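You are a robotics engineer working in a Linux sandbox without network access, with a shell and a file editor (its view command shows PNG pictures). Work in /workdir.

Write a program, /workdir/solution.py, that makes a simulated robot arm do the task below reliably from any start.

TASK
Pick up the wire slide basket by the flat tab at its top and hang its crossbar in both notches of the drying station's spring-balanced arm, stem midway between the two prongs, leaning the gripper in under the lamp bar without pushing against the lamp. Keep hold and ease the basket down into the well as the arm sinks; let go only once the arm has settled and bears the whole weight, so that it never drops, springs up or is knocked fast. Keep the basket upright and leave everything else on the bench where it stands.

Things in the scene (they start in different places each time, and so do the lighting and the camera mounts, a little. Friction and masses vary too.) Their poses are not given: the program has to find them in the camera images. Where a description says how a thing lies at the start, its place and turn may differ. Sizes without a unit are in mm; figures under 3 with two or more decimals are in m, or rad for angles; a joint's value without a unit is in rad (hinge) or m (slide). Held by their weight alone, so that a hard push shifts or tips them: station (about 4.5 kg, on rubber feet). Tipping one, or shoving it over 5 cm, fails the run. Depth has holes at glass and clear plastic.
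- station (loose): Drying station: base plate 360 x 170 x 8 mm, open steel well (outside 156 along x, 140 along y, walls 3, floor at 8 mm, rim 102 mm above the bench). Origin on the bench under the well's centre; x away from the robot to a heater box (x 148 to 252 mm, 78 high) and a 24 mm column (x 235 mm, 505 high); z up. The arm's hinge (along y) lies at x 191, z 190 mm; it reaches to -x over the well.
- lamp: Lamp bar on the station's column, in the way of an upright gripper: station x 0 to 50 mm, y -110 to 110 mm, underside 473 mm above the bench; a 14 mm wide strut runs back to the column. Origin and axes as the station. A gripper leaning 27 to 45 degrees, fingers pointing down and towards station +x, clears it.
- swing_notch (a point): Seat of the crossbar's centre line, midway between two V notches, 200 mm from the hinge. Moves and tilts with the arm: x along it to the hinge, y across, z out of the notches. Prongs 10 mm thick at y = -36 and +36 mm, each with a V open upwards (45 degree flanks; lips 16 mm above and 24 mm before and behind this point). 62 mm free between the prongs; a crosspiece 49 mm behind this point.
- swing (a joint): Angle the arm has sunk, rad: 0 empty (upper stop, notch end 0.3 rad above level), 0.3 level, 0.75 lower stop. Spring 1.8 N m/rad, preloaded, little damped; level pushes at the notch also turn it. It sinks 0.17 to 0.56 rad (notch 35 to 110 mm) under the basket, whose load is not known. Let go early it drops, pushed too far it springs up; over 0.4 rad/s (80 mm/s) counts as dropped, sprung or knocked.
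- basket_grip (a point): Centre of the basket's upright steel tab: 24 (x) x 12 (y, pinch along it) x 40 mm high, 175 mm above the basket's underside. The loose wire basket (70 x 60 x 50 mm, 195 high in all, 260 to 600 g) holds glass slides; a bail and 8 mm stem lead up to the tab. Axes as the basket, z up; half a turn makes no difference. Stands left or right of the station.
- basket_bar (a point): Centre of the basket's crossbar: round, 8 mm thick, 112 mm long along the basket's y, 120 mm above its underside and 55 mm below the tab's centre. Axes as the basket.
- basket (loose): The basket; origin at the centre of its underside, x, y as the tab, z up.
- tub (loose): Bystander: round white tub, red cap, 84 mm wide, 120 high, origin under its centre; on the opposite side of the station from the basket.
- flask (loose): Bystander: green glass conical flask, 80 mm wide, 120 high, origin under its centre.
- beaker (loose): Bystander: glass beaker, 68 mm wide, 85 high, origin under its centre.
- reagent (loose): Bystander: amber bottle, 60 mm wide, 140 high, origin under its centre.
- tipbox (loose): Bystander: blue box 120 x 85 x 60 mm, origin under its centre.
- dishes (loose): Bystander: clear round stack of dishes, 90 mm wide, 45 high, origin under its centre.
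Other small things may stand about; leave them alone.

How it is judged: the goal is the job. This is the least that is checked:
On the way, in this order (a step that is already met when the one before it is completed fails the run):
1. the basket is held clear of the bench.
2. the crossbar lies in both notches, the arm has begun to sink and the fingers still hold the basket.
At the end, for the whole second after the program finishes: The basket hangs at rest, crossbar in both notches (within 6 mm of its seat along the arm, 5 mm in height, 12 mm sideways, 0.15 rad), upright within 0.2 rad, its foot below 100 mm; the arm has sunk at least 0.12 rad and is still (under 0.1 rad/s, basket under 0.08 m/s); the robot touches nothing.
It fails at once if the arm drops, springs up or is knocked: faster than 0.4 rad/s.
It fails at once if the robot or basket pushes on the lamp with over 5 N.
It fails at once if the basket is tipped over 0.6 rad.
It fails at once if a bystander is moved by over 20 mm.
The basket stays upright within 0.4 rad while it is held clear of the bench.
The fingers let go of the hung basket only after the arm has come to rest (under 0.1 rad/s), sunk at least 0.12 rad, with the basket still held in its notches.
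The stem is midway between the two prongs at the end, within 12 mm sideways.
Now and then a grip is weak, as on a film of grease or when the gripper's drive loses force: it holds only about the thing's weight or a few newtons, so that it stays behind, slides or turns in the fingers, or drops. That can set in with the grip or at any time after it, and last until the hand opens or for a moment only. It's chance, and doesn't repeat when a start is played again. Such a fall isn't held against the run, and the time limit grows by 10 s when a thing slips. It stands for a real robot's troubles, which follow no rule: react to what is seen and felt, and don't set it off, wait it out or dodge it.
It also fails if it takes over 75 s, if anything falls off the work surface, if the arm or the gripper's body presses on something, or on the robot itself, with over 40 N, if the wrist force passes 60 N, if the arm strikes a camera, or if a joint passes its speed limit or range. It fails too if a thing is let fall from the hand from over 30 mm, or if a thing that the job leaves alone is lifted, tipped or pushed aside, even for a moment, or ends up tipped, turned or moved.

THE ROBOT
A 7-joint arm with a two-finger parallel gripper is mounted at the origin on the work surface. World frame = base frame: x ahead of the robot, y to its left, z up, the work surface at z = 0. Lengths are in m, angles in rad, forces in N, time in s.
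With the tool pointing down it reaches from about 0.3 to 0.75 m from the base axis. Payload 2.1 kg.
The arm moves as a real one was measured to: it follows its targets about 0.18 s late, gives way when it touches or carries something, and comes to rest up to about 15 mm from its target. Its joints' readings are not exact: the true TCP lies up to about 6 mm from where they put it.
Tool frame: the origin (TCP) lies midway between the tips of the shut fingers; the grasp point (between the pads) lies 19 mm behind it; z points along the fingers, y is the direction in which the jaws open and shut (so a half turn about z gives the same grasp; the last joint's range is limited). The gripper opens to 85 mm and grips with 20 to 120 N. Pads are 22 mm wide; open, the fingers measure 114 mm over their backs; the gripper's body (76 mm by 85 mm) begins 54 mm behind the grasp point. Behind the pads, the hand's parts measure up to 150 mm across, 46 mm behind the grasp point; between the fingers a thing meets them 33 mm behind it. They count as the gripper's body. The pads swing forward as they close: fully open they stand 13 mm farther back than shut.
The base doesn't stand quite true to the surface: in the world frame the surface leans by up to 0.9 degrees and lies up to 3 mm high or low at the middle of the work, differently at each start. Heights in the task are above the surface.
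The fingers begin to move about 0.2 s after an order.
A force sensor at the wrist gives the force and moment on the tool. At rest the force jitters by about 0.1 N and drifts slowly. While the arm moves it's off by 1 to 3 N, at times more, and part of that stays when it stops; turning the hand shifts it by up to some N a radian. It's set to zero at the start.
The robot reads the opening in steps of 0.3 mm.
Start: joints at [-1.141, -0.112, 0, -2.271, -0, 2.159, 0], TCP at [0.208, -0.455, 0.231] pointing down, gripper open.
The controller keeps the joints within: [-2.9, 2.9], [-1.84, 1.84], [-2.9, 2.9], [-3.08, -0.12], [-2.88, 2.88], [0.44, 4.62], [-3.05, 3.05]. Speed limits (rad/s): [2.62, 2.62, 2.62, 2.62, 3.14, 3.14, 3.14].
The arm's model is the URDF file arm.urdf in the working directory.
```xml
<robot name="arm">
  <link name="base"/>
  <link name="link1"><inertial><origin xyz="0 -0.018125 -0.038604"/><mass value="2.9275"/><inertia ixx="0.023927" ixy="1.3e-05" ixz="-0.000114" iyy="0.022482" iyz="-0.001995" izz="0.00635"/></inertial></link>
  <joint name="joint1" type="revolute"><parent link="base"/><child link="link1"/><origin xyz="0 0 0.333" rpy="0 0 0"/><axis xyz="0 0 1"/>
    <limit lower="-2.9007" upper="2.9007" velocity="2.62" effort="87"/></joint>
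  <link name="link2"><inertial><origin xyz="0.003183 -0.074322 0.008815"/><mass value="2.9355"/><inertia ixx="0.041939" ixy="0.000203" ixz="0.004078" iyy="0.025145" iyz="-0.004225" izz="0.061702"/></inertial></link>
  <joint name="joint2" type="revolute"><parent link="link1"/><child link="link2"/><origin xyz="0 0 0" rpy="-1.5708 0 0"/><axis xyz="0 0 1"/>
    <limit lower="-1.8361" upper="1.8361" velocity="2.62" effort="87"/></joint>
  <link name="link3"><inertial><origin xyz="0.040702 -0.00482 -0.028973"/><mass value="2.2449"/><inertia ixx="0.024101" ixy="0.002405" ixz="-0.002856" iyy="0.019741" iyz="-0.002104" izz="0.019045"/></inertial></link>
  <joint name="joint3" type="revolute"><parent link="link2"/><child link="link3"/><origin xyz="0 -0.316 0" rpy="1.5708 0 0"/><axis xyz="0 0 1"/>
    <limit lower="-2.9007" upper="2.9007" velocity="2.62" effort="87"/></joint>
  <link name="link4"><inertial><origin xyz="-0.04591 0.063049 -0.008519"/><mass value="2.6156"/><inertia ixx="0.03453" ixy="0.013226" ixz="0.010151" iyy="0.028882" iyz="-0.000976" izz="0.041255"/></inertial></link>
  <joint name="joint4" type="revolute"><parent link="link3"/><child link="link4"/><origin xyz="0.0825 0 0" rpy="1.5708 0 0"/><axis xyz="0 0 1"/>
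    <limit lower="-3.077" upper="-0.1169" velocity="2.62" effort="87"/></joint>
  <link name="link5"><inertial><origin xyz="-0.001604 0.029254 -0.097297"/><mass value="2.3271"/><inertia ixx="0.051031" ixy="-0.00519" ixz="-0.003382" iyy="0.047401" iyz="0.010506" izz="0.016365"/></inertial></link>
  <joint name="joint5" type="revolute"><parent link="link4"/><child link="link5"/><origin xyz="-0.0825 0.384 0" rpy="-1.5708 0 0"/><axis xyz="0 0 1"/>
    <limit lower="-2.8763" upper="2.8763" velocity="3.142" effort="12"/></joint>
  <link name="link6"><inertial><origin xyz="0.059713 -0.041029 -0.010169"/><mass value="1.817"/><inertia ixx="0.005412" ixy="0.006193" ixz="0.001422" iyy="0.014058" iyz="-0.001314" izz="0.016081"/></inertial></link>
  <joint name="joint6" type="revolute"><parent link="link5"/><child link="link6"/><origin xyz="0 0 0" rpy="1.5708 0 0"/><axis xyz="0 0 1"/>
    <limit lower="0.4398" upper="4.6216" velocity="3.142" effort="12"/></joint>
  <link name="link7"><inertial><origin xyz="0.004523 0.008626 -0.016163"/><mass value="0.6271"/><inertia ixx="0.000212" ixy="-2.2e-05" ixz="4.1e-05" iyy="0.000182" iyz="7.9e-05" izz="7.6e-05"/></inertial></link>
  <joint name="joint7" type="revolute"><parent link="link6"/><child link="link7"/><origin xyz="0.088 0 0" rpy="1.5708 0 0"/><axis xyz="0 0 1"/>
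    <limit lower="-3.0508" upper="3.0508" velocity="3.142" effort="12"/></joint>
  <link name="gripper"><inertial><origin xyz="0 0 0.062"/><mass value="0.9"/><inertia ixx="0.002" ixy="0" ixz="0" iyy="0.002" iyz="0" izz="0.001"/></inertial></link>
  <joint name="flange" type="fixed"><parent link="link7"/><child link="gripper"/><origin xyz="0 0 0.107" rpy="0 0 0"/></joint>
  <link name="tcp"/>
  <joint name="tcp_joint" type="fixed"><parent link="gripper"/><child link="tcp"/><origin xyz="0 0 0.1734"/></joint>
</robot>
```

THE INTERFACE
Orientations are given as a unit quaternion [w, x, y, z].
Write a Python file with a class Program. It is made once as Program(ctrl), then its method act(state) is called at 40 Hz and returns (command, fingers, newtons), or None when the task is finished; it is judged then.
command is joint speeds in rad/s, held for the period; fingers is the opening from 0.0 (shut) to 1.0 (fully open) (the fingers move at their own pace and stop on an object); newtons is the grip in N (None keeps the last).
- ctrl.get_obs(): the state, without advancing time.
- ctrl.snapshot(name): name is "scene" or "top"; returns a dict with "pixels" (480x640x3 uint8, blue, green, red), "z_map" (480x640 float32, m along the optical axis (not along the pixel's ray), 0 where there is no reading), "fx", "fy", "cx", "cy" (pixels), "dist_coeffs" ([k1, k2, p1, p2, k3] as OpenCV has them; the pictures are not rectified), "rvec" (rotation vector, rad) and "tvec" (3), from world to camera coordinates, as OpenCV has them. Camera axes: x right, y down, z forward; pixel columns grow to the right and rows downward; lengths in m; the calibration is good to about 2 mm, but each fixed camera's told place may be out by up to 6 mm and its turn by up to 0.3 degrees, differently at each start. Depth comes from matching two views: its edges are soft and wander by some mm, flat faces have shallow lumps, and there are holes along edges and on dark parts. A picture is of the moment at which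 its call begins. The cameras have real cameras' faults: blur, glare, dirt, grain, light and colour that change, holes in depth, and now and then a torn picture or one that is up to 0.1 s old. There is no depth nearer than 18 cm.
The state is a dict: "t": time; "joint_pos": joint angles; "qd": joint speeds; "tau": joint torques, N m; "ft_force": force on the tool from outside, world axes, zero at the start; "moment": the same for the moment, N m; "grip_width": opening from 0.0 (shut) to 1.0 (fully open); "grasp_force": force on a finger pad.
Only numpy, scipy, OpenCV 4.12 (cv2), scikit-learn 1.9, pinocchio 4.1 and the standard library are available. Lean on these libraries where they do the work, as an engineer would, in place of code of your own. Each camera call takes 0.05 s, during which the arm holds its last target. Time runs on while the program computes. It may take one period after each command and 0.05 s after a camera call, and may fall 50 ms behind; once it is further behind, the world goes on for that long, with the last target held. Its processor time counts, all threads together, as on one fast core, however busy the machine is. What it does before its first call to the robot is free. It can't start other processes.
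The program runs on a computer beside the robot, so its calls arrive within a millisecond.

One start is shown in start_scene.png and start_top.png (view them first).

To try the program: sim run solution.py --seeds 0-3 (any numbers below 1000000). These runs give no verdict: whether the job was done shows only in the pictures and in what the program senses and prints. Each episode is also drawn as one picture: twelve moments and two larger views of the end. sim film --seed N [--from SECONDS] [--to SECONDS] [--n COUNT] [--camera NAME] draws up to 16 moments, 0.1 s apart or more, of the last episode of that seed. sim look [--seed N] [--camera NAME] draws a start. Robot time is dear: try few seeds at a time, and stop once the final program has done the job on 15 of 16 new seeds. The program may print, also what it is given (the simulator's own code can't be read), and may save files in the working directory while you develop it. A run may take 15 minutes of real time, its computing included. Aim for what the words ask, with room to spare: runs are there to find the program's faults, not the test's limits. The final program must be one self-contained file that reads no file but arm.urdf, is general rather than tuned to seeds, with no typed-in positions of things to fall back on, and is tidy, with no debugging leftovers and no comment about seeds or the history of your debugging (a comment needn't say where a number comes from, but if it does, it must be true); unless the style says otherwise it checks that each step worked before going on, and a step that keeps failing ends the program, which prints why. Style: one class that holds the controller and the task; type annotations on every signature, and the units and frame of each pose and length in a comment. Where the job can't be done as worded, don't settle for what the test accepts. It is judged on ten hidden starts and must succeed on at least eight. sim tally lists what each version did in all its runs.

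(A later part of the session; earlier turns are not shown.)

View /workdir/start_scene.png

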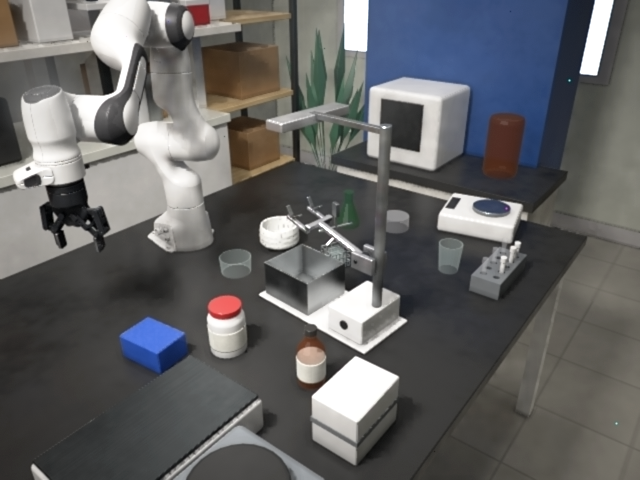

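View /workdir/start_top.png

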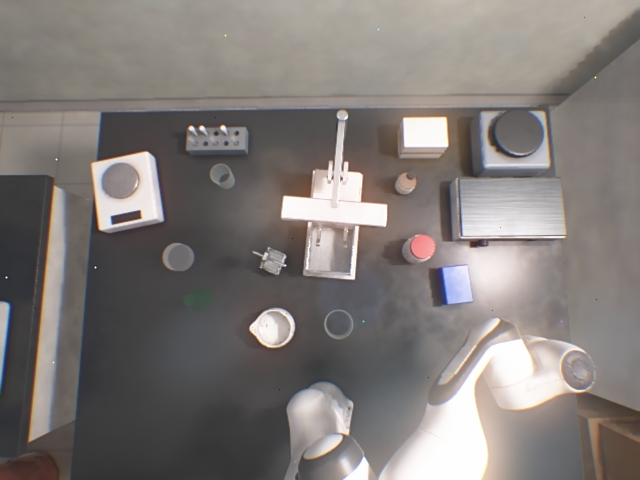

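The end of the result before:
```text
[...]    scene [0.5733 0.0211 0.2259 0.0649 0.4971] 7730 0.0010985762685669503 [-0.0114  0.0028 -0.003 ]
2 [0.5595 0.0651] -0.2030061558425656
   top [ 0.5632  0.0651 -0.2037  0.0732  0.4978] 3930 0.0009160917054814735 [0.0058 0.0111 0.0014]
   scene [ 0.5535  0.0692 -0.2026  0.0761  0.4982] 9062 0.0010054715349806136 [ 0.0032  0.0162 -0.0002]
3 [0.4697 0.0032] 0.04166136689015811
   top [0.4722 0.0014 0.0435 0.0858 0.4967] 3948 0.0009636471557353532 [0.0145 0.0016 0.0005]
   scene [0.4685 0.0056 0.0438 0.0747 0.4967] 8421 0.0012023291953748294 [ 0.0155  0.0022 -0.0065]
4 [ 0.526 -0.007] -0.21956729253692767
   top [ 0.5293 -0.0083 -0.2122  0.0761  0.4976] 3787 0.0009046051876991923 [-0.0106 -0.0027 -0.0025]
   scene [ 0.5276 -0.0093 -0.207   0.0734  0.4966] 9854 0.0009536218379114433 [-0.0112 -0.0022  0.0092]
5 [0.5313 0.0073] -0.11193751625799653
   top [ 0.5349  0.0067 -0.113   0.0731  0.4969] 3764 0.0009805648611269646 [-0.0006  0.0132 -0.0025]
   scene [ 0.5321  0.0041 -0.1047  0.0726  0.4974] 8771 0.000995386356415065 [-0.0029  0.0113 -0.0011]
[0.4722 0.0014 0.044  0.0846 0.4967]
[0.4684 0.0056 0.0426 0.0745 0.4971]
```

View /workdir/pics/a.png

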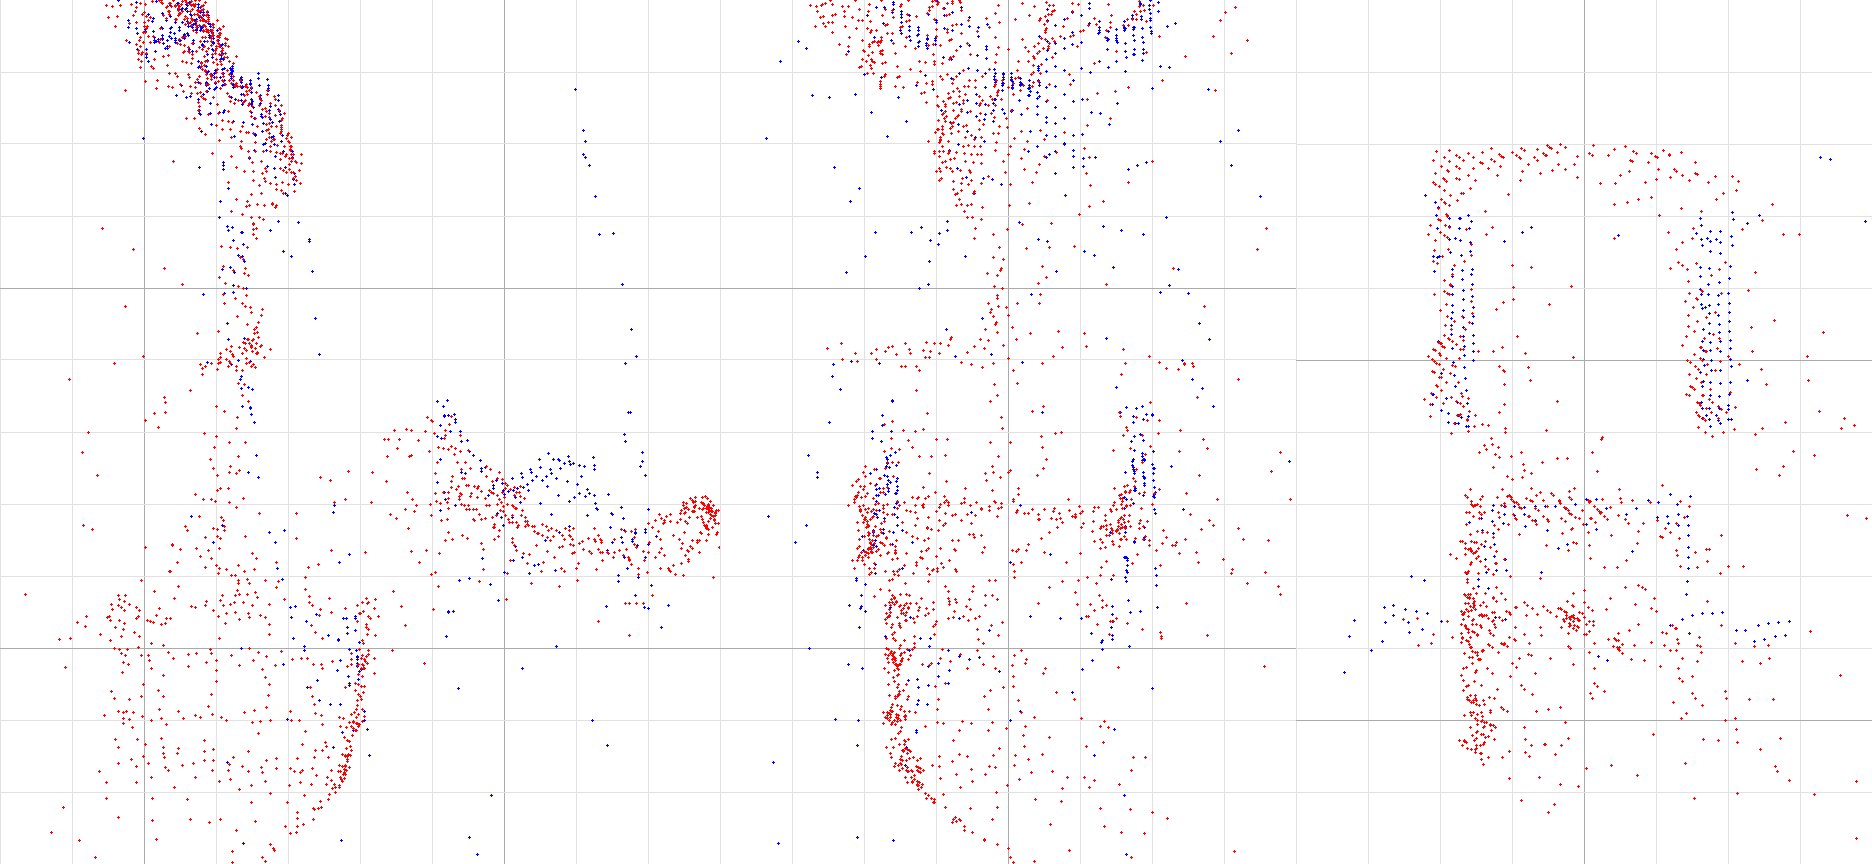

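```bash
cd /workdir; cat > solution.py <<'E'
"""Hang a wire slide basket on the spring-balanced arm of a drying station.

Units are m, rad, N and s. Frames:
  world    the robot's base frame.
  station  origin on the bench under the well's centre, x towards the column, z square to the bench.
  basket   origin at the centre of its underside, y along the crossbar, z up.
A hand pose is [x, y, z, yaw, lean]: the grasp point in the station frame, the heading towards
which the fingers lean, and their angle from the vertical.
A basket pose is [x, y, z, yaw, pitch]: the crossbar's centre in the station frame, the turn about
z, and the tilt about the crossbar.
"""
from collections import deque
from typing import Any, Callable, Generator, Optional

import cv2
import numpy as np
import pinocchio as pin
from scipy.ndimage import convolve1d
from scipy.optimize import least_squares
from scipy.spatial import cKDTree

Array = np.ndarray
View = tuple[Array, Array]            # a camera's points (n x 3) and its centre, m, in one frame
Step = Generator[None, None, Any]     # yields once for each control period

DT = 0.025                            # s
UP = np.array([0.0, 0.0, 1.0])
CAMERAS = ("top", "scene")

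# Robot.
GRASP_BACK = 0.019                    # m, from the TCP back to the grasp point
SENSOR_BACK = 0.255                   # m, from the grasp point back to where moments are taken
FULL_OPENING = 0.085                  # m
JOINT_STIFFNESS = np.diag([40.0, 28.0, 45.0, 22.0, 34.0, 25.0, 10.0])   # N m/rad
FLANGE_STIFFNESS = np.diag([400.0] * 3 + [14.0] * 3)                    # N/m, N m/rad
JOINT_FRICTION = np.array([0.5, 0.8, 0.4, 0.6, 0.6, 0.4, 0.35])         # N m, the part fed forward
LAG = 7                               # periods by which the arm trails its target

# Station, m in the station frame.
HINGE = np.array([0.191, 0.0, 0.190])
ARM_LENGTH = 0.200
ARM_LEVEL = 0.3                       # rad of sink at which the arm is level
NOTCH_RATE = 1.8 / ARM_LENGTH ** 2    # N/m, the spring as felt at the notches
LAMP_TOP = 0.497
WELL_FLOOR = 0.008

# Basket, m in the basket frame.
BAR_HEIGHT = 0.120
TAB_ABOVE_BAR = 0.055
TAB_THICKNESS = 0.012

# Task.
LEAN = np.radians(35.0)
GRIP = 70.0                           # N
OPENING = 0.048                       # m, between the pads when they pass the tab
FRONT = -0.055                        # m, station x of the lane in front of the prongs
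OVER_LIPS = 0.037                     # m, crossbar above its seat while it crosses the lips
TRIES = 4


class Program:
    """Finds the station and the basket, hangs the basket and hands its weight to the arm."""

    def __init__(self, ctrl: Any) -> None:
        self.ctrl = ctrl
        self.model = pin.buildModelFromUrdf("arm.urdf")
        self.data = self.model.createData()
        self.tcp = self.model.getFrameId("tcp")
        self.flange = self.model.getFrameId("gripper")
        self.state: dict[str, Any] = {}

        self.station = pin.SE3.Identity()             # station frame in the world, m
        self.to_station: dict[str, pin.SE3] = {}      # each camera's frame in the station frame, m
        self.rays: dict[str, Array] = {}              # each pixel's ray at unit depth, camera frame

        self.pose: Optional[Array] = None             # wanted hand pose; None holds the arm still
        self.opening = FULL_OPENING                   # m, wanted
        self.payload = 0.0                            # N, weight that the joints are braced for
        self.trimming = True                          # whether joint errors are being corrected
        self.q_wanted: deque[Array] = deque(maxlen=LAG + 1)   # rad, newest last
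        self.q_sent = np.zeros(7)                     # rad, the robot's own target
        self.q_trim = np.zeros(7)                     # rad, integral of the joint error
        self.q_feedback = np.zeros(7)                 # rad, all of the correction
        self.travel_sign = np.zeros(7)                # -1 to 1, each joint's latest direction

        self.hand_moment = 0.0                        # N m, of the empty hand held level
        self.weight = 0.0                             # N, of the basket
        self.readings: deque[Array] = deque(maxlen=40)        # force N, moment N m; world axes
        self.task = self.run()

    def act(self, state: dict[str, Any]) -> Optional[tuple[Array, float, float]]:
        self.state = state
        if not self.q_wanted:
            self.q_sent = np.array(state["joint_pos"])
            self.q_wanted.extend([self.q_sent] * (LAG + 1))
        self.readings.append(np.r_[state["ft_force"],
                                   state["moment"] - self.hand_moment * self.moment_per_length()])
        try:
            next(self.task)
        except StopIteration:
            return None
        except RuntimeError as reason:
            print(f"Stopped: {reason}")
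            return None
        return self.track(), self.opening / FULL_OPENING, GRIP

    # ------------------------------------------------------------------ the task

    def run(self) -> Step:
        views = self.find_station()
        for _ in range(TRIES):
            basket = self.find_basket(views)
            trouble = yield from self.attempt(basket)
            if trouble is None:
                print("The basket hangs on the arm.")
                return
            print(f"At {self.state['t']:.1f} s: {trouble}")
            yield from self.stand_aside()
            views = self.look()
        raise RuntimeError(f"the basket is not hung after {TRIES} tries")

    def attempt(self, basket: Array) -> Step:
        """One go at the job from the given basket pose. Returns what went wrong, or None."""
        trouble = yield from self.grasp(basket)
        if trouble is None and not self.is_hung(basket):
            trouble = yield from self.hang(basket)
        if trouble is not None:
            return trouble
        yield from self.let_go()
        yield from self.back_off()
        if self.find_hung_basket(self.look()) is None:
            return "the basket is not seen in the notches"
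        return None

    def grasp(self, basket: Array) -> Step:
        """Pinch the tab of the basket at the given pose, the hand already leaning."""
        side = np.sign(basket[1]) if abs(basket[1]) > 0.1 else 0.0
        # Of the two headings that pinch the tab, prefer the one that keeps the hand off the station.
        yaw = (basket[3] + np.pi / 2 + 0.6 * side) % np.pi - np.pi / 2 - 0.6 * side
        grip = np.r_[basket[:3] + TAB_ABOVE_BAR * UP, yaw, LEAN]
        ready = self.backed(grip, 0.065)
        self.opening = OPENING
        route = []
        if self.pose[1] * basket[1] < 0 or side == 0:
            across = np.sign(self.pose[1])
            route = [[FRONT - 0.01, y, 0.36, 0.0, LEAN] for y in (0.22 * across, 0.14 * side)]
        yield from self.move(route + [ready + [0, 0, 0.07, 0, 0], ready], 0.25)
        yield from self.wait(0.3)
        if not (yield from self.move([grip], 0.07, self.bump_watch(6.0))):
            return "the hand met something on its way to the tab"
        yield from self.settle()
        arm = self.moment_per_length()
        self.hand_moment += self.sensed(0.3)[3:] @ arm / (arm @ arm)
        while self.opening > 0.0 and self.state["grasp_force"] < 5.0:
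            self.opening = max(self.opening - 0.03 * DT, 0.0)
            yield
        self.opening = 0.0
        yield from self.wait(0.5)
        return None if self.is_pinching() else "the fingers did not close on the tab"

    def hang(self, basket: Array) -> Step:
        """Bring the pinched basket from the given pose onto the arm, until the arm bears it."""
        home = self.pose.copy()
        lane = np.r_[self.seat(0.0) + (OVER_LIPS + TAB_ABOVE_BAR) * UP, 0.0, LEAN]
        lane[0] = FRONT
        if abs(basket[1]) > 0.1:
            route = [home + [0, 0, lane[2] - home[2], 0, 0],
                     lane + [0, 0.14 * np.sign(basket[1]), 0, 0, 0]]
        else:                             # out of the well, then back from under the prongs
            route = [home + [0, 0, 0.102, 0, 0], np.r_[lane[:2], home[2] + 0.105, 0.0, LEAN]]

        self.payload = 4.0
        yield from self.move([home + [0, 0, 0.018, 0, 0]], 0.04)
        yield from self.settle()
        self.weight = self.payload = self.felt_weight(0.25)
        if self.weight < 1.5 or not self.is_firm():
            yield from self.set_down([home])
            return "the basket did not come up firmly with the hand"
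        if not (yield from self.move(route + [lane], 0.15, self.is_lost)):
            return "the basket fell from the fingers"

        for _ in range(2):
            yield from self.settle()
            self.weight = self.payload = self.felt_weight(0.25)
            offset = self.find_bar_offset()
            if self.is_lost():
                return "the basket fell from the fingers"
            if offset is None:
                break
            if (yield from self.enter_notches(offset)) and (yield from self.ease_down(offset)):
                return None
            if self.is_lost():
                return "the basket slid from the fingers"
            yield from self.leave_notches(offset, lane)
        yield from self.set_down(route[::-1] + [home])
        return "the basket does not sit true in the fingers, or did not find the notches"

    def enter_notches(self, offset: Array) -> Step:
        """Carry the crossbar over the lips to just above its seat. False if it touches anything.

        offset: m, station frame, from the grasp point to the crossbar's centre.
        """
        above = np.r_[self.seat(0.0) - offset, 0.0, LEAN]
        route = [above + [x, 0, z, 0, 0] for x, z in
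                 ((FRONT + 0.01, OVER_LIPS), (-0.010, OVER_LIPS), (0.0, 0.026), (0.0, 0.014))]
        bumped = self.bump_watch(1.5)
        clear = yield from self.move(route, 0.03, lambda: bumped() or self.is_lost())
        yield from self.wait(0.6)
        return clear

    def leave_notches(self, offset: Array, lane: Array) -> Step:
        """Let the arm rise slowly and take the basket back to the hand pose `lane`."""
        sink = self.sink_at(self.pose[2] + offset[2])
        if sink > 0.0:
            yield from self.move([np.r_[self.seat(s) - offset, 0.0, LEAN]
                                  for s in np.linspace(sink, 0.0, 5)], 0.025)
        self.payload = self.weight
        top = self.seat(0.0)[2] + OVER_LIPS + 0.005 - offset[2]
        yield from self.move([np.r_[self.pose[:2], top, 0.0, LEAN], np.r_[lane[:2], top, 0.0, LEAN]], 0.03)

    def ease_down(self, offset: Array) -> Step:
        """Sink with the arm until it bears the whole weight. False if it does not take it up.

        The hand follows the notches' arc and yields along x, which centres the crossbar in the Vs.
        offset: m, station frame, from the grasp point to the crossbar's centre.
        """
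        free = self.sensed(0.3)
        height = self.pose[2] + offset[2]             # m, of the crossbar
        shift = 0.0                                   # m, along x from the arc as it was seen
        speed = 0.0                                   # m/s, downwards
        calm = 0.0                                    # s
        for _ in range(round(16.0 / DT)):
            push, lift = self.notch_force(free, 0.2)
            rest = self.weight - lift
            wanted = np.clip(rest / NOTCH_RATE / 0.9, -0.008, 0.022 if lift > 0.8 else 0.012)
            speed += np.clip(wanted - speed, -0.05 * DT, 0.03 * DT)
            height -= speed * DT
            shift += np.clip(0.002 * push, -0.004, 0.004) * DT
            sink = self.sink_at(height)
            self.pose = np.r_[np.r_[self.seat(sink)[0] + shift, 0.0, height] - offset, 0.0, LEAN]
            self.payload += (np.clip(rest, 0.0, self.weight) - self.payload) * DT / 0.5
            sprung = NOTCH_RATE * ARM_LENGTH * sink   # N, the spring's share beyond its preload
            if not self.is_pinching() or abs(shift) > 0.015 or sink > 0.66 or not -1.0 < lift - sprung < 3.0:
                return False
            calm = calm + DT if abs(rest) < 0.12 and abs(push) < 0.4 else 0.0
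            if calm > 0.5:
                return sink > 0.12
            yield
        return False

    def let_go(self) -> Step:
        """Hold still, then let the pinch die away so slowly that nothing is released with a jolt."""
        self.trimming = False
        yield from self.wait(0.6)
        self.opening = self.state["grip_width"] * FULL_OPENING - 0.0003
        slack = 0.0                                   # s since the pinch became light
        for _ in range(round(10.0 / DT)):
            pinch = self.state["grasp_force"]
            slack = slack + DT if pinch < 1.5 else 0.0
            if slack > 3.5:
                break
            self.opening += (pinch * 2.2e-5 + 4e-6 * slack ** 2) * DT
            yield
        for _ in range(round(0.6 / DT)):
            self.opening += 0.003 * DT
            yield
        self.trimming = True

    def set_down(self, route: list[Array]) -> Step:
        """Take whatever is held along a route of hand poses whose last has it on the bench."""
        yield from self.move(route[:-1] + [route[-1] + [0, 0, 0.03 * (len(route) > 1), 0, 0]],
                             0.12 if len(route) > 1 else 0.03, self.is_lost if len(route) > 1 else None)
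        if len(route) > 1:
            yield from self.move([route[-1]], 0.02, lambda: self.felt_weight(0.1) < 0.3 * self.weight)
        yield from self.wait(0.3)

    def back_off(self) -> Step:
        """Open the fingers and draw them back along their length."""
        self.opening = OPENING
        self.payload = 0.0
        yield from self.wait(0.7)
        yield from self.move([self.backed(self.pose, 0.06)], 0.07)
        yield from self.wait(0.3)

    def stand_aside(self) -> Step:
        """Take the empty hand to where it hides neither the bench nor the station."""
        yield from self.back_off()
        high = np.r_[self.pose[:2], max(self.pose[2], 0.36), self.pose[3:]]
        route = [high] + [[FRONT - 0.02, y, 0.37, 0.0, LEAN] for y in (0.14, -0.2) if y < self.pose[1]]
        yield from self.move(route + [np.r_[self.aside[:2], 0.36, self.aside[3:]]], 0.3)
        yield from self.wait(0.3)

    # ------------------------------------------------------------------ touch

    def moment_per_length(self) -> Array:
        """Moment, world axes, of 1 N of weight 1 m along the fingers from the sensor."""
        return np.cross(self.hand_frame().rotation[:, 2], -UP)

    def sensed(self, seconds: float) -> Array:
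        """Mean force (N) and moment (N m, less the hand's own) of the last moments, world axes."""
        return np.mean(list(self.readings)[-round(seconds / DT):], axis=0)

    def felt_weight(self, seconds: float) -> float:
        """N hanging from the grasp point, by the moment, which is far steadier than the force."""
        arm = SENSOR_BACK * self.moment_per_length()
        return float(self.sensed(seconds)[3:] @ arm / (arm @ arm))

    def notch_force(self, free: Array, seconds: float) -> Array:
        """Force on the crossbar along station x and z, N, beyond the reading `free`."""
        change = self.sensed(seconds) - free
        force, moment = change.reshape(2, 3) @ self.station.rotation
        ahead, below = SENSOR_BACK * np.sin(LEAN), SENSOR_BACK * np.cos(LEAN) + TAB_ABOVE_BAR
        trust = np.array([1 / 0.25, 1 / 0.25, 1 / 0.02])      # 1/N, 1/N, 1/(N m)
        rows = np.array([[1.0, 0.0], [0.0, 1.0], [-below, -ahead]]) * trust[:, None]
        return np.linalg.lstsq(rows, trust * [force[0], force[2], moment[1]], rcond=None)[0]

    def bump_watch(self, newtons: float) -> Callable[[], bool]:
        """A test for a push at the fingertips of more than about `newtons` beyond the present."""
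        free = self.sensed(0.2)

        def bumped() -> bool:
            force, moment = np.linalg.norm((self.sensed(0.1) - free).reshape(2, 3), axis=1)
            return force > newtons + 3.0 or moment > newtons * SENSOR_BACK
        return bumped

    def is_pinching(self) -> bool:
        return abs(self.state["grip_width"] * FULL_OPENING - TAB_THICKNESS) < 0.003

    def is_firm(self) -> bool:
        return self.is_pinching() and self.state["grasp_force"] > 0.3 * GRIP

    def is_lost(self) -> bool:
        return not self.is_pinching() and self.felt_weight(0.15) < 1.0

    # ------------------------------------------------------------------ motion

    @staticmethod
    def rotation(yaw: float, pitch: float) -> Array:
        return pin.rpy.rpyToMatrix(0.0, float(pitch), float(yaw))

    @staticmethod
    def seat(sink: float) -> Array:
        """The crossbar's seat, m in the station frame, with the arm sunk by `sink` rad."""
        return HINGE + ARM_LENGTH * np.array([-np.cos(ARM_LEVEL - sink), 0.0, np.sin(ARM_LEVEL - sink)])

    @staticmethod
    def sink_at(height: float) -> float:
        """The arm's sink, rad, that puts the seat at `height` m above the bench."""
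        return max(ARM_LEVEL - float(np.arcsin(np.clip((height - HINGE[2]) / ARM_LENGTH, -1, 1))), 0.0)

    def backed(self, pose: Array, distance: float) -> Array:
        """The hand pose `distance` m back along the fingers."""
        return pose + np.r_[distance * self.rotation(pose[3], -pose[4])[:, 2], 0.0, 0.0]

    def hand_frame(self) -> pin.SE3:
        """Measured tool frame, moved to the grasp point; world frame, m."""
        pin.framesForwardKinematics(self.model, self.data, np.asarray(self.state["joint_pos"]))
        return self.data.oMf[self.tcp] * pin.SE3(np.eye(3), -GRASP_BACK * UP)

    def wait(self, seconds: float) -> Step:
        for _ in range(round(seconds / DT)):
            yield

    def settle(self) -> Step:
        """Wait, up to 1.5 s, for the hand to reach its pose and come to rest."""
        yield from self.wait(0.5)
        for _ in range(round(1.0 / DT)):
            if np.linalg.norm(self.station.actInv(self.hand_frame().translation) - self.pose[:3]) < 0.001:
                break
            yield

    def move(self, route: list[Any], speed: float, stop: Optional[Callable[[], bool]] = None) -> Step:
        """Pass through hand poses at `speed` m/s, rounding the corners. False if `stop` came true."""
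        knots = np.array([self.pose, *route], dtype=float)
        legs = np.linalg.norm(np.diff(knots, axis=0) * [1, 1, 1, 0.2, 0.2], axis=1)
        times = np.r_[0.0, np.cumsum(legs / speed + 1e-6)]
        window = np.hanning(29)
        margin = len(window) // 2 * DT
        ticks = np.arange(-margin, times[-1] + margin + DT, DT)
        path = np.column_stack([np.interp(ticks, times, column) for column in knots.T])
        for pose in convolve1d(path, window / window.sum(), axis=0, mode="nearest"):
            if stop is not None and stop():
                return False
            self.pose = pose
            yield
        return True

    def joints_for(self, pose: Array, q: Array) -> Array:
        """Joint angles near `q` for a hand pose; spare freedom keeps the elbow and wrist unwound."""
        turn = self.rotation(pose[3], -pose[4]) @ np.diag([1.0, -1.0, -1.0])
        goal = self.station * pin.SE3(turn, pose[:3] + GRASP_BACK * turn[:, 2])
        start = q
        for last in (False, False, True):
            jacobian = pin.computeFrameJacobian(self.model, self.data, q, self.tcp, pin.LOCAL_WORLD_ALIGNED)
            now = pin.updateFramePlacement(self.model, self.data, self.tcp)
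            error = np.r_[goal.translation - now.translation, pin.log3(goal.rotation @ now.rotation.T)]
            inverse = jacobian.T @ np.linalg.inv(jacobian @ jacobian.T + 1e-4 * np.eye(6))
            q = q + inverse @ error
            if last:
                unwind = -q * [0, 0, 1.0, 0, 0.3, 0, 0]
                q = q + (unwind - inverse @ jacobian @ unwind) * min(np.abs(q - start).max(), DT)
        q = start + (q - start) / max(np.abs(q - start).max() / (1.6 * DT), 1.0)
        return np.clip(q, self.model.lowerPositionLimit + 0.03, self.model.upperPositionLimit - 0.03)

    def track(self) -> Array:
        """Joint speeds, rad/s, that keep the soft arm on its pose against friction and payload."""
        if self.pose is None or not self.trimming:
            return np.zeros(7)
        q = self.joints_for(self.pose, self.q_wanted[-1])
        self.travel_sign = np.clip(self.travel_sign + (q - self.q_wanted[-1]) / 0.002, -1.0, 1.0)
        self.q_wanted.append(q)

        flange, tcp = (pin.computeFrameJacobian(self.model, self.data, q, frame, pin.LOCAL_WORLD_ALIGNED).copy()
                       for frame in (self.flange, self.tcp))
        stiffness = JOINT_STIFFNESS + flange.T @ FLANGE_STIFFNESS @ flange
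        brace = np.linalg.solve(stiffness, JOINT_FRICTION * self.travel_sign + self.payload * tcp[2])
        error = self.q_wanted[0] - self.state["joint_pos"]
        self.q_trim = np.clip(self.q_trim + 3.0 * DT * np.clip(error, -0.01, 0.01), -0.06, 0.06)
        target = np.clip(q + brace + self.q_trim + 0.6 * error,
                         self.model.lowerPositionLimit + 0.01, self.model.upperPositionLimit - 0.01)
        speeds = np.clip((target - self.q_sent) / DT, -2.0, 2.0)
        self.q_sent = self.q_sent + speeds * DT
        return speeds

    # ------------------------------------------------------------------ sight

    def depth_points(self, name: str) -> tuple[Array, pin.SE3]:
        """Points (m, camera frame) from the median of three depth maps, and the camera's told
        frame in the world."""
        shots = [self.ctrl.snapshot(name) for _ in range(3)]
        shot = shots[0]
        if name not in self.rays:
            lens = np.array([[shot["fx"], 0, shot["cx"]], [0, shot["fy"], shot["cy"]], [0, 0, 1.0]])
            rows, columns = np.indices(shot["z_map"].shape, dtype=float)
            flat = cv2.undistortPoints(np.c_[columns.ravel(), rows.ravel()][:, None], lens,
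                                       np.asarray(shot["dist_coeffs"]))
            self.rays[name] = np.c_[flat[:, 0], np.ones(len(flat))]
        depth = np.sort([s["z_map"].ravel() for s in shots], axis=0)[1]
        told = pin.SE3(pin.exp3(np.ravel(shot["rvec"])), np.ravel(shot["tvec"])).inverse()
        return (self.rays[name] * depth[:, None])[depth > 0], told

    @staticmethod
    def view(points: Array, camera: pin.SE3) -> View:
        """Camera-frame points, m, in the frame in which the camera stands at `camera`."""
        return points @ camera.rotation.T + camera.translation, camera.translation.copy()

    def look(self) -> list[View]:
        """Both cameras' views in the station frame."""
        return [self.view(self.depth_points(name)[0], self.to_station[name]) for name in CAMERAS]

    @staticmethod
    def within(points: Array, low: Any, high: Any) -> Array:
        """The points inside a box with corners `low` and `high`, m, all in one frame."""
        return points[((points > low) & (points < high)).all(axis=1)]

    @staticmethod
    def grid(low: Any, high: Any) -> Array:
        """Points about 2 mm apart that fill a line or face with corners `low` and `high`, m."""
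        axes = [np.linspace(a, b, round(abs(b - a) / 0.002) + 1) for a, b in zip(low, high)]
        return np.stack(np.meshgrid(*axes), axis=-1).reshape(-1, 3)

    def faces(self, low: Any, high: Any, eye: Array, axes: tuple[int, ...], inside: bool = False) -> Array:
        """Points on those faces of a box, square to `axes`, that are turned to `eye`; m, one frame."""
        parts = [np.empty((0, 3))]
        for axis in axes:
            for level, outwards in ((low[axis], -1), (high[axis], 1)):
                if ((eye[axis] - level) * outwards > 0) != inside:
                    parts.append(self.grid(*(np.where(np.arange(3) == axis, level, c) for c in (low, high))))
        return np.vstack(parts)

    def find_bench(self, points: Array) -> pin.SE3:
        """The bench as a frame in the world, m: a plane fitted to world points."""
        middle = np.array([0.5, 0.0, 0.0])            # m, of the arm's working range
        near = self.within(points - middle, [-0.3, -0.45, -0.04], [0.35, 0.45, 0.04])[::4]
        if len(near) < 500:
            raise RuntimeError("the bench is not seen")
        rows = np.c_[near[:, :2], np.ones(len(near))]
        plane = np.array([0.0, 0.0, np.median(near[:, 2])])
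        for band in (0.012, 0.006, 0.004, 0.003):
            on = np.abs(rows @ plane - near[:, 2]) < band
            plane = np.linalg.lstsq(rows[on], near[on, 2], rcond=None)[0]
        return pin.SE3(pin.exp3(np.array([plane[1], -plane[0], 0.0])), middle + plane[2] * UP)

    def find_lamp(self, points: Array) -> Array:
        """Rough station [x m, y m, yaw] from the lamp's top; points from above, bench frame."""
        top = self.within(points, [-0.17, -0.27, LAMP_TOP - 0.012], [0.45, 0.27, LAMP_TOP + 0.012])[:, :2]
        if len(top) < 500:
            raise RuntimeError("the station's lamp is not seen")
        crowd = cKDTree(top).query_ball_point(top, 0.022, return_length=True)
        bar = top[crowd > 0.85 * np.percentile(crowd, 80)]
        for _ in range(4):
            centre = bar.mean(axis=0)
            across = np.linalg.svd(bar - centre, full_matrices=False)[2][1]
            across *= np.sign(across[0])
            bar = top[(np.abs((top - centre) @ across) < 0.03) & (np.linalg.norm(top - centre, axis=1) < 0.13)]
        return np.r_[centre - 0.025 * across, np.arctan2(across[1], across[0])]

    def fit_station(self, view: View, guess: Array) -> pin.SE3:
        """The station frame, m, in the bench frame of a view, from a guess at [x m, y m, yaw]."""
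        start = pin.SE3(self.rotation(guess[2], 0.0), np.r_[guess[:2], 0.0])
        points = self.within((view[0] - start.translation) @ start.rotation, [-0.1, -0.13, 0.016], [0.28, 0.13, 0.51])
        eye = start.actInv(view[1])
        facing = np.arctan2(eye[1], eye[0] - 0.235) + np.linspace(-1.5, 1.5, 19)
        tree = cKDTree(np.vstack([
            self.faces([-0.078, -0.070, WELL_FLOOR], [0.078, 0.070, 0.102], eye, (0, 1)),
            self.faces([-0.075, -0.067, WELL_FLOOR], [0.075, 0.067, 0.102], eye, (0, 1), inside=True),
            self.faces([0.148, -0.075, WELL_FLOOR], [0.252, 0.075, 0.078], eye, (0, 1, 2)),
            self.faces([0.0, -0.110, 0.473], [0.050, 0.110, LAMP_TOP], eye, (0, 1, 2)),
            *(self.grid([x, y, 0.078], [x, y, 0.505])
              for x, y in zip(0.235 + 0.012 * np.cos(facing), 0.012 * np.sin(facing)))]))
        points = points[np.isfinite(tree.query(points, distance_upper_bound=0.015)[0])]
        if len(points) < 1000:
            raise RuntimeError("the station is not seen")
        points = points[::len(points) // 3000 + 1]

        def gaps(move: Array) -> Array:
            return tree.query((points - np.r_[move[:2], 0.0]) @ self.rotation(move[2], 0.0))[0]
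        move = self.minimise(gaps, np.array([0.001, 0.001, 0.008]))
        if np.median(gaps(move)) > 0.003:
            raise RuntimeError("the station does not fit its model")
        return start * pin.SE3(self.rotation(move[2], 0.0), np.r_[move[:2], 0.0])

    @staticmethod
    def minimise(gaps: Callable[[Array], Array], step: Array) -> Array:
        """The parameters, from zero, that shrink `gaps` (m); each `step` moves points about 1 mm."""
        def slopes(x: Array) -> Array:
            return np.column_stack([gaps(x + d) - gaps(x - d) for d in np.diag(step / 2)]) / step
        return least_squares(gaps, np.zeros(len(step)), slopes, loss="cauchy", f_scale=0.0025,
                             x_scale=step * 3, xtol=1e-3, ftol=1e-5, max_nfev=25).x

    def find_station(self) -> list[View]:
        """Place the station in the world and each camera in the station frame; return their views.

        Each camera is placed by its own sight of the bench and the station, so the error in its
        told pose drops out of all that is later measured from the station.
        """
        views, frames, guess = [], [], None
        for name in CAMERAS:
            points, told = self.depth_points(name)
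            bench = self.find_bench(self.view(points, told)[0])
            level = self.view(points, bench.inverse() * told)
            guess = self.find_lamp(level[0]) if guess is None else guess
            frames.append(bench * self.fit_station(level, guess))
            self.to_station[name] = frames[-1].inverse() * told
            views.append(self.view(points, self.to_station[name]))
        self.station = pin.SE3.Interpolate(frames[0], frames[1], 0.4)
        # The base stands truer to the bench than the cameras' told heights do.
        middle = self.station.actInv(np.array([0.5, 0.0, 0.0]))[2]
        self.station.translation = self.station.translation + 0.8 * middle * UP
        hand = self.station.inverse() * self.hand_frame()
        self.pose = np.r_[hand.translation, np.arctan2(hand.rotation[1, 0], hand.rotation[0, 0]), 0.0]
        self.aside = self.pose.copy()
        return views

    def basket_parts(self) -> dict[str, Array]:
        """Points on the basket, m, in its axes and from the crossbar's centre."""
        gable = np.array([[0, y, 0.09 - 0.75 * abs(y)] for y in np.linspace(-0.029, 0.029, 37)])
        walls = [self.grid([x, -0.03, 0], [x, 0.03, 0.05]) for x in (-0.035, 0.035)]
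        walls += [self.grid([-0.035, y, 0], [0.035, y, 0.05]) for y in (-0.03, 0.03)]
        posts = [self.grid([0, y, 0.05], [0, y, 0.068]) for y in (-0.029, 0.029)]
        parts = {"tab": self.grid([-0.010, -0.004, 0.157], [0.010, 0.004, 0.193]),
                 "bar": self.grid([0, -0.054, BAR_HEIGHT], [0, 0.054, BAR_HEIGHT]),
                 "stem": self.grid([0, 0, 0.09], [0, 0, 0.155]),
                 "body": np.vstack([gable, *walls, *posts])}
        return {name: points - BAR_HEIGHT * UP for name, points in parts.items()}

    def squash(self, eye: Array, pose: Array) -> Array:
        """A map, in basket axes, that shrinks lengths along the line of sight from `eye` (m,
        station frame): depth on thin parts is smeared along that line but true across it."""
        ray = (pose[:3] - eye) @ self.rotation(pose[3], pose[4])
        return np.eye(3) - 0.75 * np.outer(ray, ray) / (ray @ ray)

    def in_basket(self, points: Array, pose: Array) -> Array:
        """Station-frame points, m, in the axes of a basket pose and from its crossbar's centre."""
        return (points - pose[:3]) @ self.rotation(pose[3], pose[4])

    def fit_basket(self, views: list[View], guess: Array, free: list[int]) -> Array:
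        """The basket pose near `guess` that best explains the views; only entries `free` change."""
        shape = np.vstack(list(self.basket_parts().values()))
        sights = []
        for points, eye in views:
            squash = self.squash(eye, guess)
            tree = cKDTree(shape @ squash)
            near = tree.query(self.in_basket(points, guess) @ squash, distance_upper_bound=0.014)[0]
            sights.append((points[np.isfinite(near)], squash, tree))
        if sum(len(points) for points, _, _ in sights) < 30:
            return guess
        spread = np.eye(5)[free]

        def gaps(move: Array) -> Array:
            return np.concatenate([tree.query(self.in_basket(points, guess + move @ spread) @ squash)[0]
                                   for points, squash, tree in sights])
        return guess + self.minimise(gaps, np.array([0.001, 0.001, 0.001, 0.025, 0.012])[free]) @ spread

    def seen_share(self, views: list[View], pose: Array, names: tuple[str, ...]) -> float:
        """The share that is seen of the least seen of the named parts, at a basket pose."""
        parts = self.basket_parts()
        seen = {name: np.zeros(len(parts[name]), dtype=bool) for name in names}
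        for points, eye in views:
            squash = self.squash(eye, pose)
            tree = cKDTree(self.in_basket(points, pose) @ squash)
            for name in names:
                seen[name] |= tree.query(parts[name] @ squash)[0] < 0.0045
        return min(flags.mean() for flags in seen.values())

    def around(self, views: list[View], centre: Array, below: float, above: float) -> list[View]:
        """The views cut to a box round a crossbar's centre; lengths m, station frame."""
        low = np.r_[centre[:2] - 0.075, max(centre[2] - below, 0.016)]
        return [(self.within(points, low, centre + [0.075, 0.075, above]), eye) for points, eye in views]

    def find_basket(self, views: list[View]) -> Array:
        """The pose of the basket, wherever it stands or hangs."""
        basket = self.find_standing_basket(views)
        if basket is None:
            basket = self.find_hung_basket(views)
        if basket is None:
            raise RuntimeError("no upright basket is seen")
        if abs(basket[1]) < 0.1 and basket[0] > -0.02 and not self.is_hung(basket):
            raise RuntimeError("the basket stands in the well, out of reach under the arm")
        return basket

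    def find_standing_basket(self, views: list[View]) -> Optional[Array]:
        """A standing basket's pose: a small thing alone at the tab's height, with a bar under it."""
        band = self.within(np.vstack([points for points, _ in views]), [-0.3, -0.45, 0.16], [0.22, 0.45, 0.215])
        tree = cKDTree(band[:, :2])
        close, far = (tree.query_ball_point(band[:, :2], r, return_length=True) for r in (0.02, 0.05))
        spots = band[(close >= 12) & (close > 0.7 * far)]
        best, best_share = None, 0.5
        while len(spots):
            together = np.linalg.norm(spots[:, :2] - spots[0, :2], axis=1) < 0.04
            place, spots = np.median(spots[together, :2], axis=0), spots[~together]
            floor = WELL_FLOOR if (np.abs(place) < 0.07).all() else 0.0
            pose = np.r_[place, floor + BAR_HEIGHT, 0.0, 0.0]
            local = self.around(views, pose[:3], 0.12, 0.085)
            # Slide the points near the bar's height along their rays to that height; find their line.
            level = []
            for points, eye in local:
                rays = points[np.abs(points[:, 2] - pose[2] + 0.01) < 0.028] - eye
                level.append((eye + rays * ((pose[2] - eye[2]) / rays[:, 2:]))[:, :2] - place)
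            level = np.vstack(level)
            level = level[np.linalg.norm(level, axis=1) > 0.02]
            yaws = np.linspace(-np.pi / 2, np.pi / 2, 90)
            pose[3] = yaws[np.exp(-(level @ [np.cos(yaws), np.sin(yaws)] / 0.007) ** 2).sum(axis=0).argmax()]
            pose = self.fit_basket(local, pose, [0, 1, 3])
            share = self.seen_share(local, pose, ("tab", "bar"))
            if share > best_share:
                best, best_share = pose, share
        return best

    def find_hung_basket(self, views: list[View]) -> Optional[Array]:
        """The pose of the basket if it hangs in the notches."""
        local = self.around(views, self.seat(0.35), 0.07, 0.13)
        poses = [np.r_[self.seat(sink), 0.0, 0.0] for sink in np.arange(0.12, 0.66, 0.02)]
        shares = np.array([self.seen_share(local, pose, ("tab", "bar", "stem")) for pose in poses])
        if shares.max() < 0.6:
            return None
        pose = poses[int(np.median(np.flatnonzero(shares > shares.max() - 0.05)))]
        # The arm hides the crossbar's place; the tab stands clear of it.
        tab = [(points[points[:, 2] > pose[2] + 0.03], eye) for points, eye in self.around(views, pose[:3], 0.0, 0.09)]
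        pose = self.fit_basket(tab, pose, [0, 1, 2])
        return pose if self.is_hung(pose) else None

    def is_hung(self, basket: Array) -> bool:
        """Whether a basket pose has the crossbar in the notches of the sunken arm."""
        sink = self.sink_at(basket[2])
        return 0.1 < sink < 0.62 and np.linalg.norm(basket[:3] - self.seat(sink)) < 0.012

    def find_bar_offset(self) -> Optional[Array]:
        """From the grasp point to the held crossbar's centre, m in the station frame, as seen with
        the basket in front of the prongs. None if it has slid or turned too far in the fingers."""
        hand = self.station.actInv(self.hand_frame().translation)
        guess = np.r_[hand - TAB_ABOVE_BAR * UP, 0.0, 0.0]
        views = []
        for points, eye in self.around(self.look(), guess[:3], 0.16, 0.02):
            prongs = (points[:, 0] > -0.034) & (points[:, 2] > 0.222) & (points[:, 2] < 0.285)
            views.append((points[~prongs], eye))
        pose = self.fit_basket(views, guess, [0, 1, 2, 4])
        pose = self.fit_basket(views, pose, [0, 1, 2, 4])
        true = np.abs(pose - guess)[:3].max() < 0.018 and abs(pose[4]) < 0.1
        return pose[:3] - hand if true and self.seen_share(views, pose, ("bar",)) > 0.5 else None
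E
cat > off.py <<'E'
import pickle,numpy as np,time,sys,cv2
from solution import *
np.set_printoptions(precision=4,suppress=True,linewidth=160)
class C:
    def __init__(s,d):s.d=d;s.i=0
    def snapshot(s,n):s.i+=1;return s.d[n][s.i%len(s.d[n])]
def overlay(p,d,pose,h=55):
    o=[]
    for n in CAMERAS:
        s=d[n][0];K=np.array([[s['fx'],0,s['cx']],[0,s['fy'],s['cy']],[0,0,1]]);T=p.to_station[n].inverse()
        pr=lambda P:cv2.projectPoints(P,cv2.Rodrigues(T.rotation)[0],T.translation,K,s['dist_coeffs'])[0][:,0]
        B=p.basket_parts();B=np.vstack([B['bar'],B['stem'],B['body'][:37],[[x,y,z] for x in(-.012,.012) for y in(-.006,.006) for z in(.035,.075)],[[x,y,z] for x in(-.035,.035) for y in(-.03,.03) for z in(-.12,-.07)]])
        U=pr(B@p.rotation(pose[3],pose[4]).T+pose[:3]);c=pr(pose[None,:3]-[0,0,.02])[0].astype(int)
        hh=h if n=='scene' else 30
        im=np.mean([k['pixels'] for k in d[n]],0).astype('u1')[c[1]-hh:c[1]+hh,c[0]-32:c[0]+32];im=cv2.resize(im,None,fx=5,fy=5,interpolation=cv2.INTER_CUBIC)
        V=pr(np.array([p.seat(0)+[0,y,0]+np.array([x,0,z])@p.rotation(0,.3).T for y in(-.036,.036) for x,z in((-.024,.016),(0,-.007),(.024,.016))]))
        for W,col in((U,(0,0,255)),(V,(0,255,0))):
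            for u in W: cv2.circle(im,tuple(((u-c+[32,hh]+.5)*5).astype(int)),1+(col[1]>0),col,-1)
        o.append(im)
    return np.vstack(o)
if __name__=='__main__':
  O=[]
  for i in range(6):
    d=pickle.load(open(f'data/s{i}.pkl','rb'));p=Program(C(d));p.state=d['st'];t=time.process_time();v=p.find_station();t1=time.process_time();b=p.find_basket(v)
    print(i,p.station.translation,pin.rpy.matrixToRpy(p.station.rotation),b,p.station.act(b[:3]),p.seen_share(p.around(v,b[:3],.12,.085),b,('tab','bar')),t1-t,time.process_time()-t1,p.find_hung_basket(v));O.append(overlay(p,d,b))
  cv2.imwrite('pics/a.png',np.hstack(O))
  d=pickle.load(open(f'data/e1_start.pkl','rb'));p=Program(C(d));p.state=d['st'];p.find_station()
  d=pickle.load(open(f'data/e1_stage.pkl','rb'));p.ctrl.d=d;p.state=d['st'];t=time.process_time();print(p.find_bar_offset(),time.process_time()-t)
E
python off.py
```

View /workdir/pics/a.png

```text
0 [0.4918 0.0435 0.0021] [ 0.0095  0.0051 -0.2456] [ 0.0849 -0.2577  0.12    0.3306  0.    ] [ 0.5118 -0.2284  0.1192] 1.0 1.27990608 0.4125257900000001 None
1 [ 0.5719  0.025  -0.0017] [0.0063 0.0117 0.2263] [-0.0152 -0.3082  0.12   -0.3406  0.    ] [ 0.6278 -0.2792  0.1165] 1.0 1.38251684 0.40821028999999953 None
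2 [0.5592 0.0669 0.0013] [ 0.0138 -0.0019 -0.2046] [-0.0006 -0.2387  0.12    0.0662  0.    ] [ 0.5095 -0.1682  0.118 ] 1.0 1.1799906599999996 0.33515748000000034 None
3 [ 0.4708  0.0031 -0.0009] [ 0.0009 -0.0152  0.0458] [ 0.0093 -0.2289  0.12   -0.1269  0.    ] [ 0.4887 -0.2253  0.119 ] 1.0 1.1857244200000006 0.35903395999999965 None
4 [ 0.5285 -0.0087  0.0002] [-0.0045  0.0103 -0.2086] [ 0.0144 -0.2192  0.12    0.1241  0.    ] [ 0.4986 -0.2259  0.121 ] 1.0 1.3318911900000012 0.37909625999999896 None
5 [ 0.5338  0.0056 -0.0003] [ 0.0123  0.0029 -0.1099] [-0.0102  0.2485  0.12   -0.1409  0.    ] [0.5511 0.2522 0.1227] 0.9818181818181818 1.3544244459999994 0.2567371499999993 None
[-0.0018 -0.0015 -0.0563] 0.3810977600000012
```

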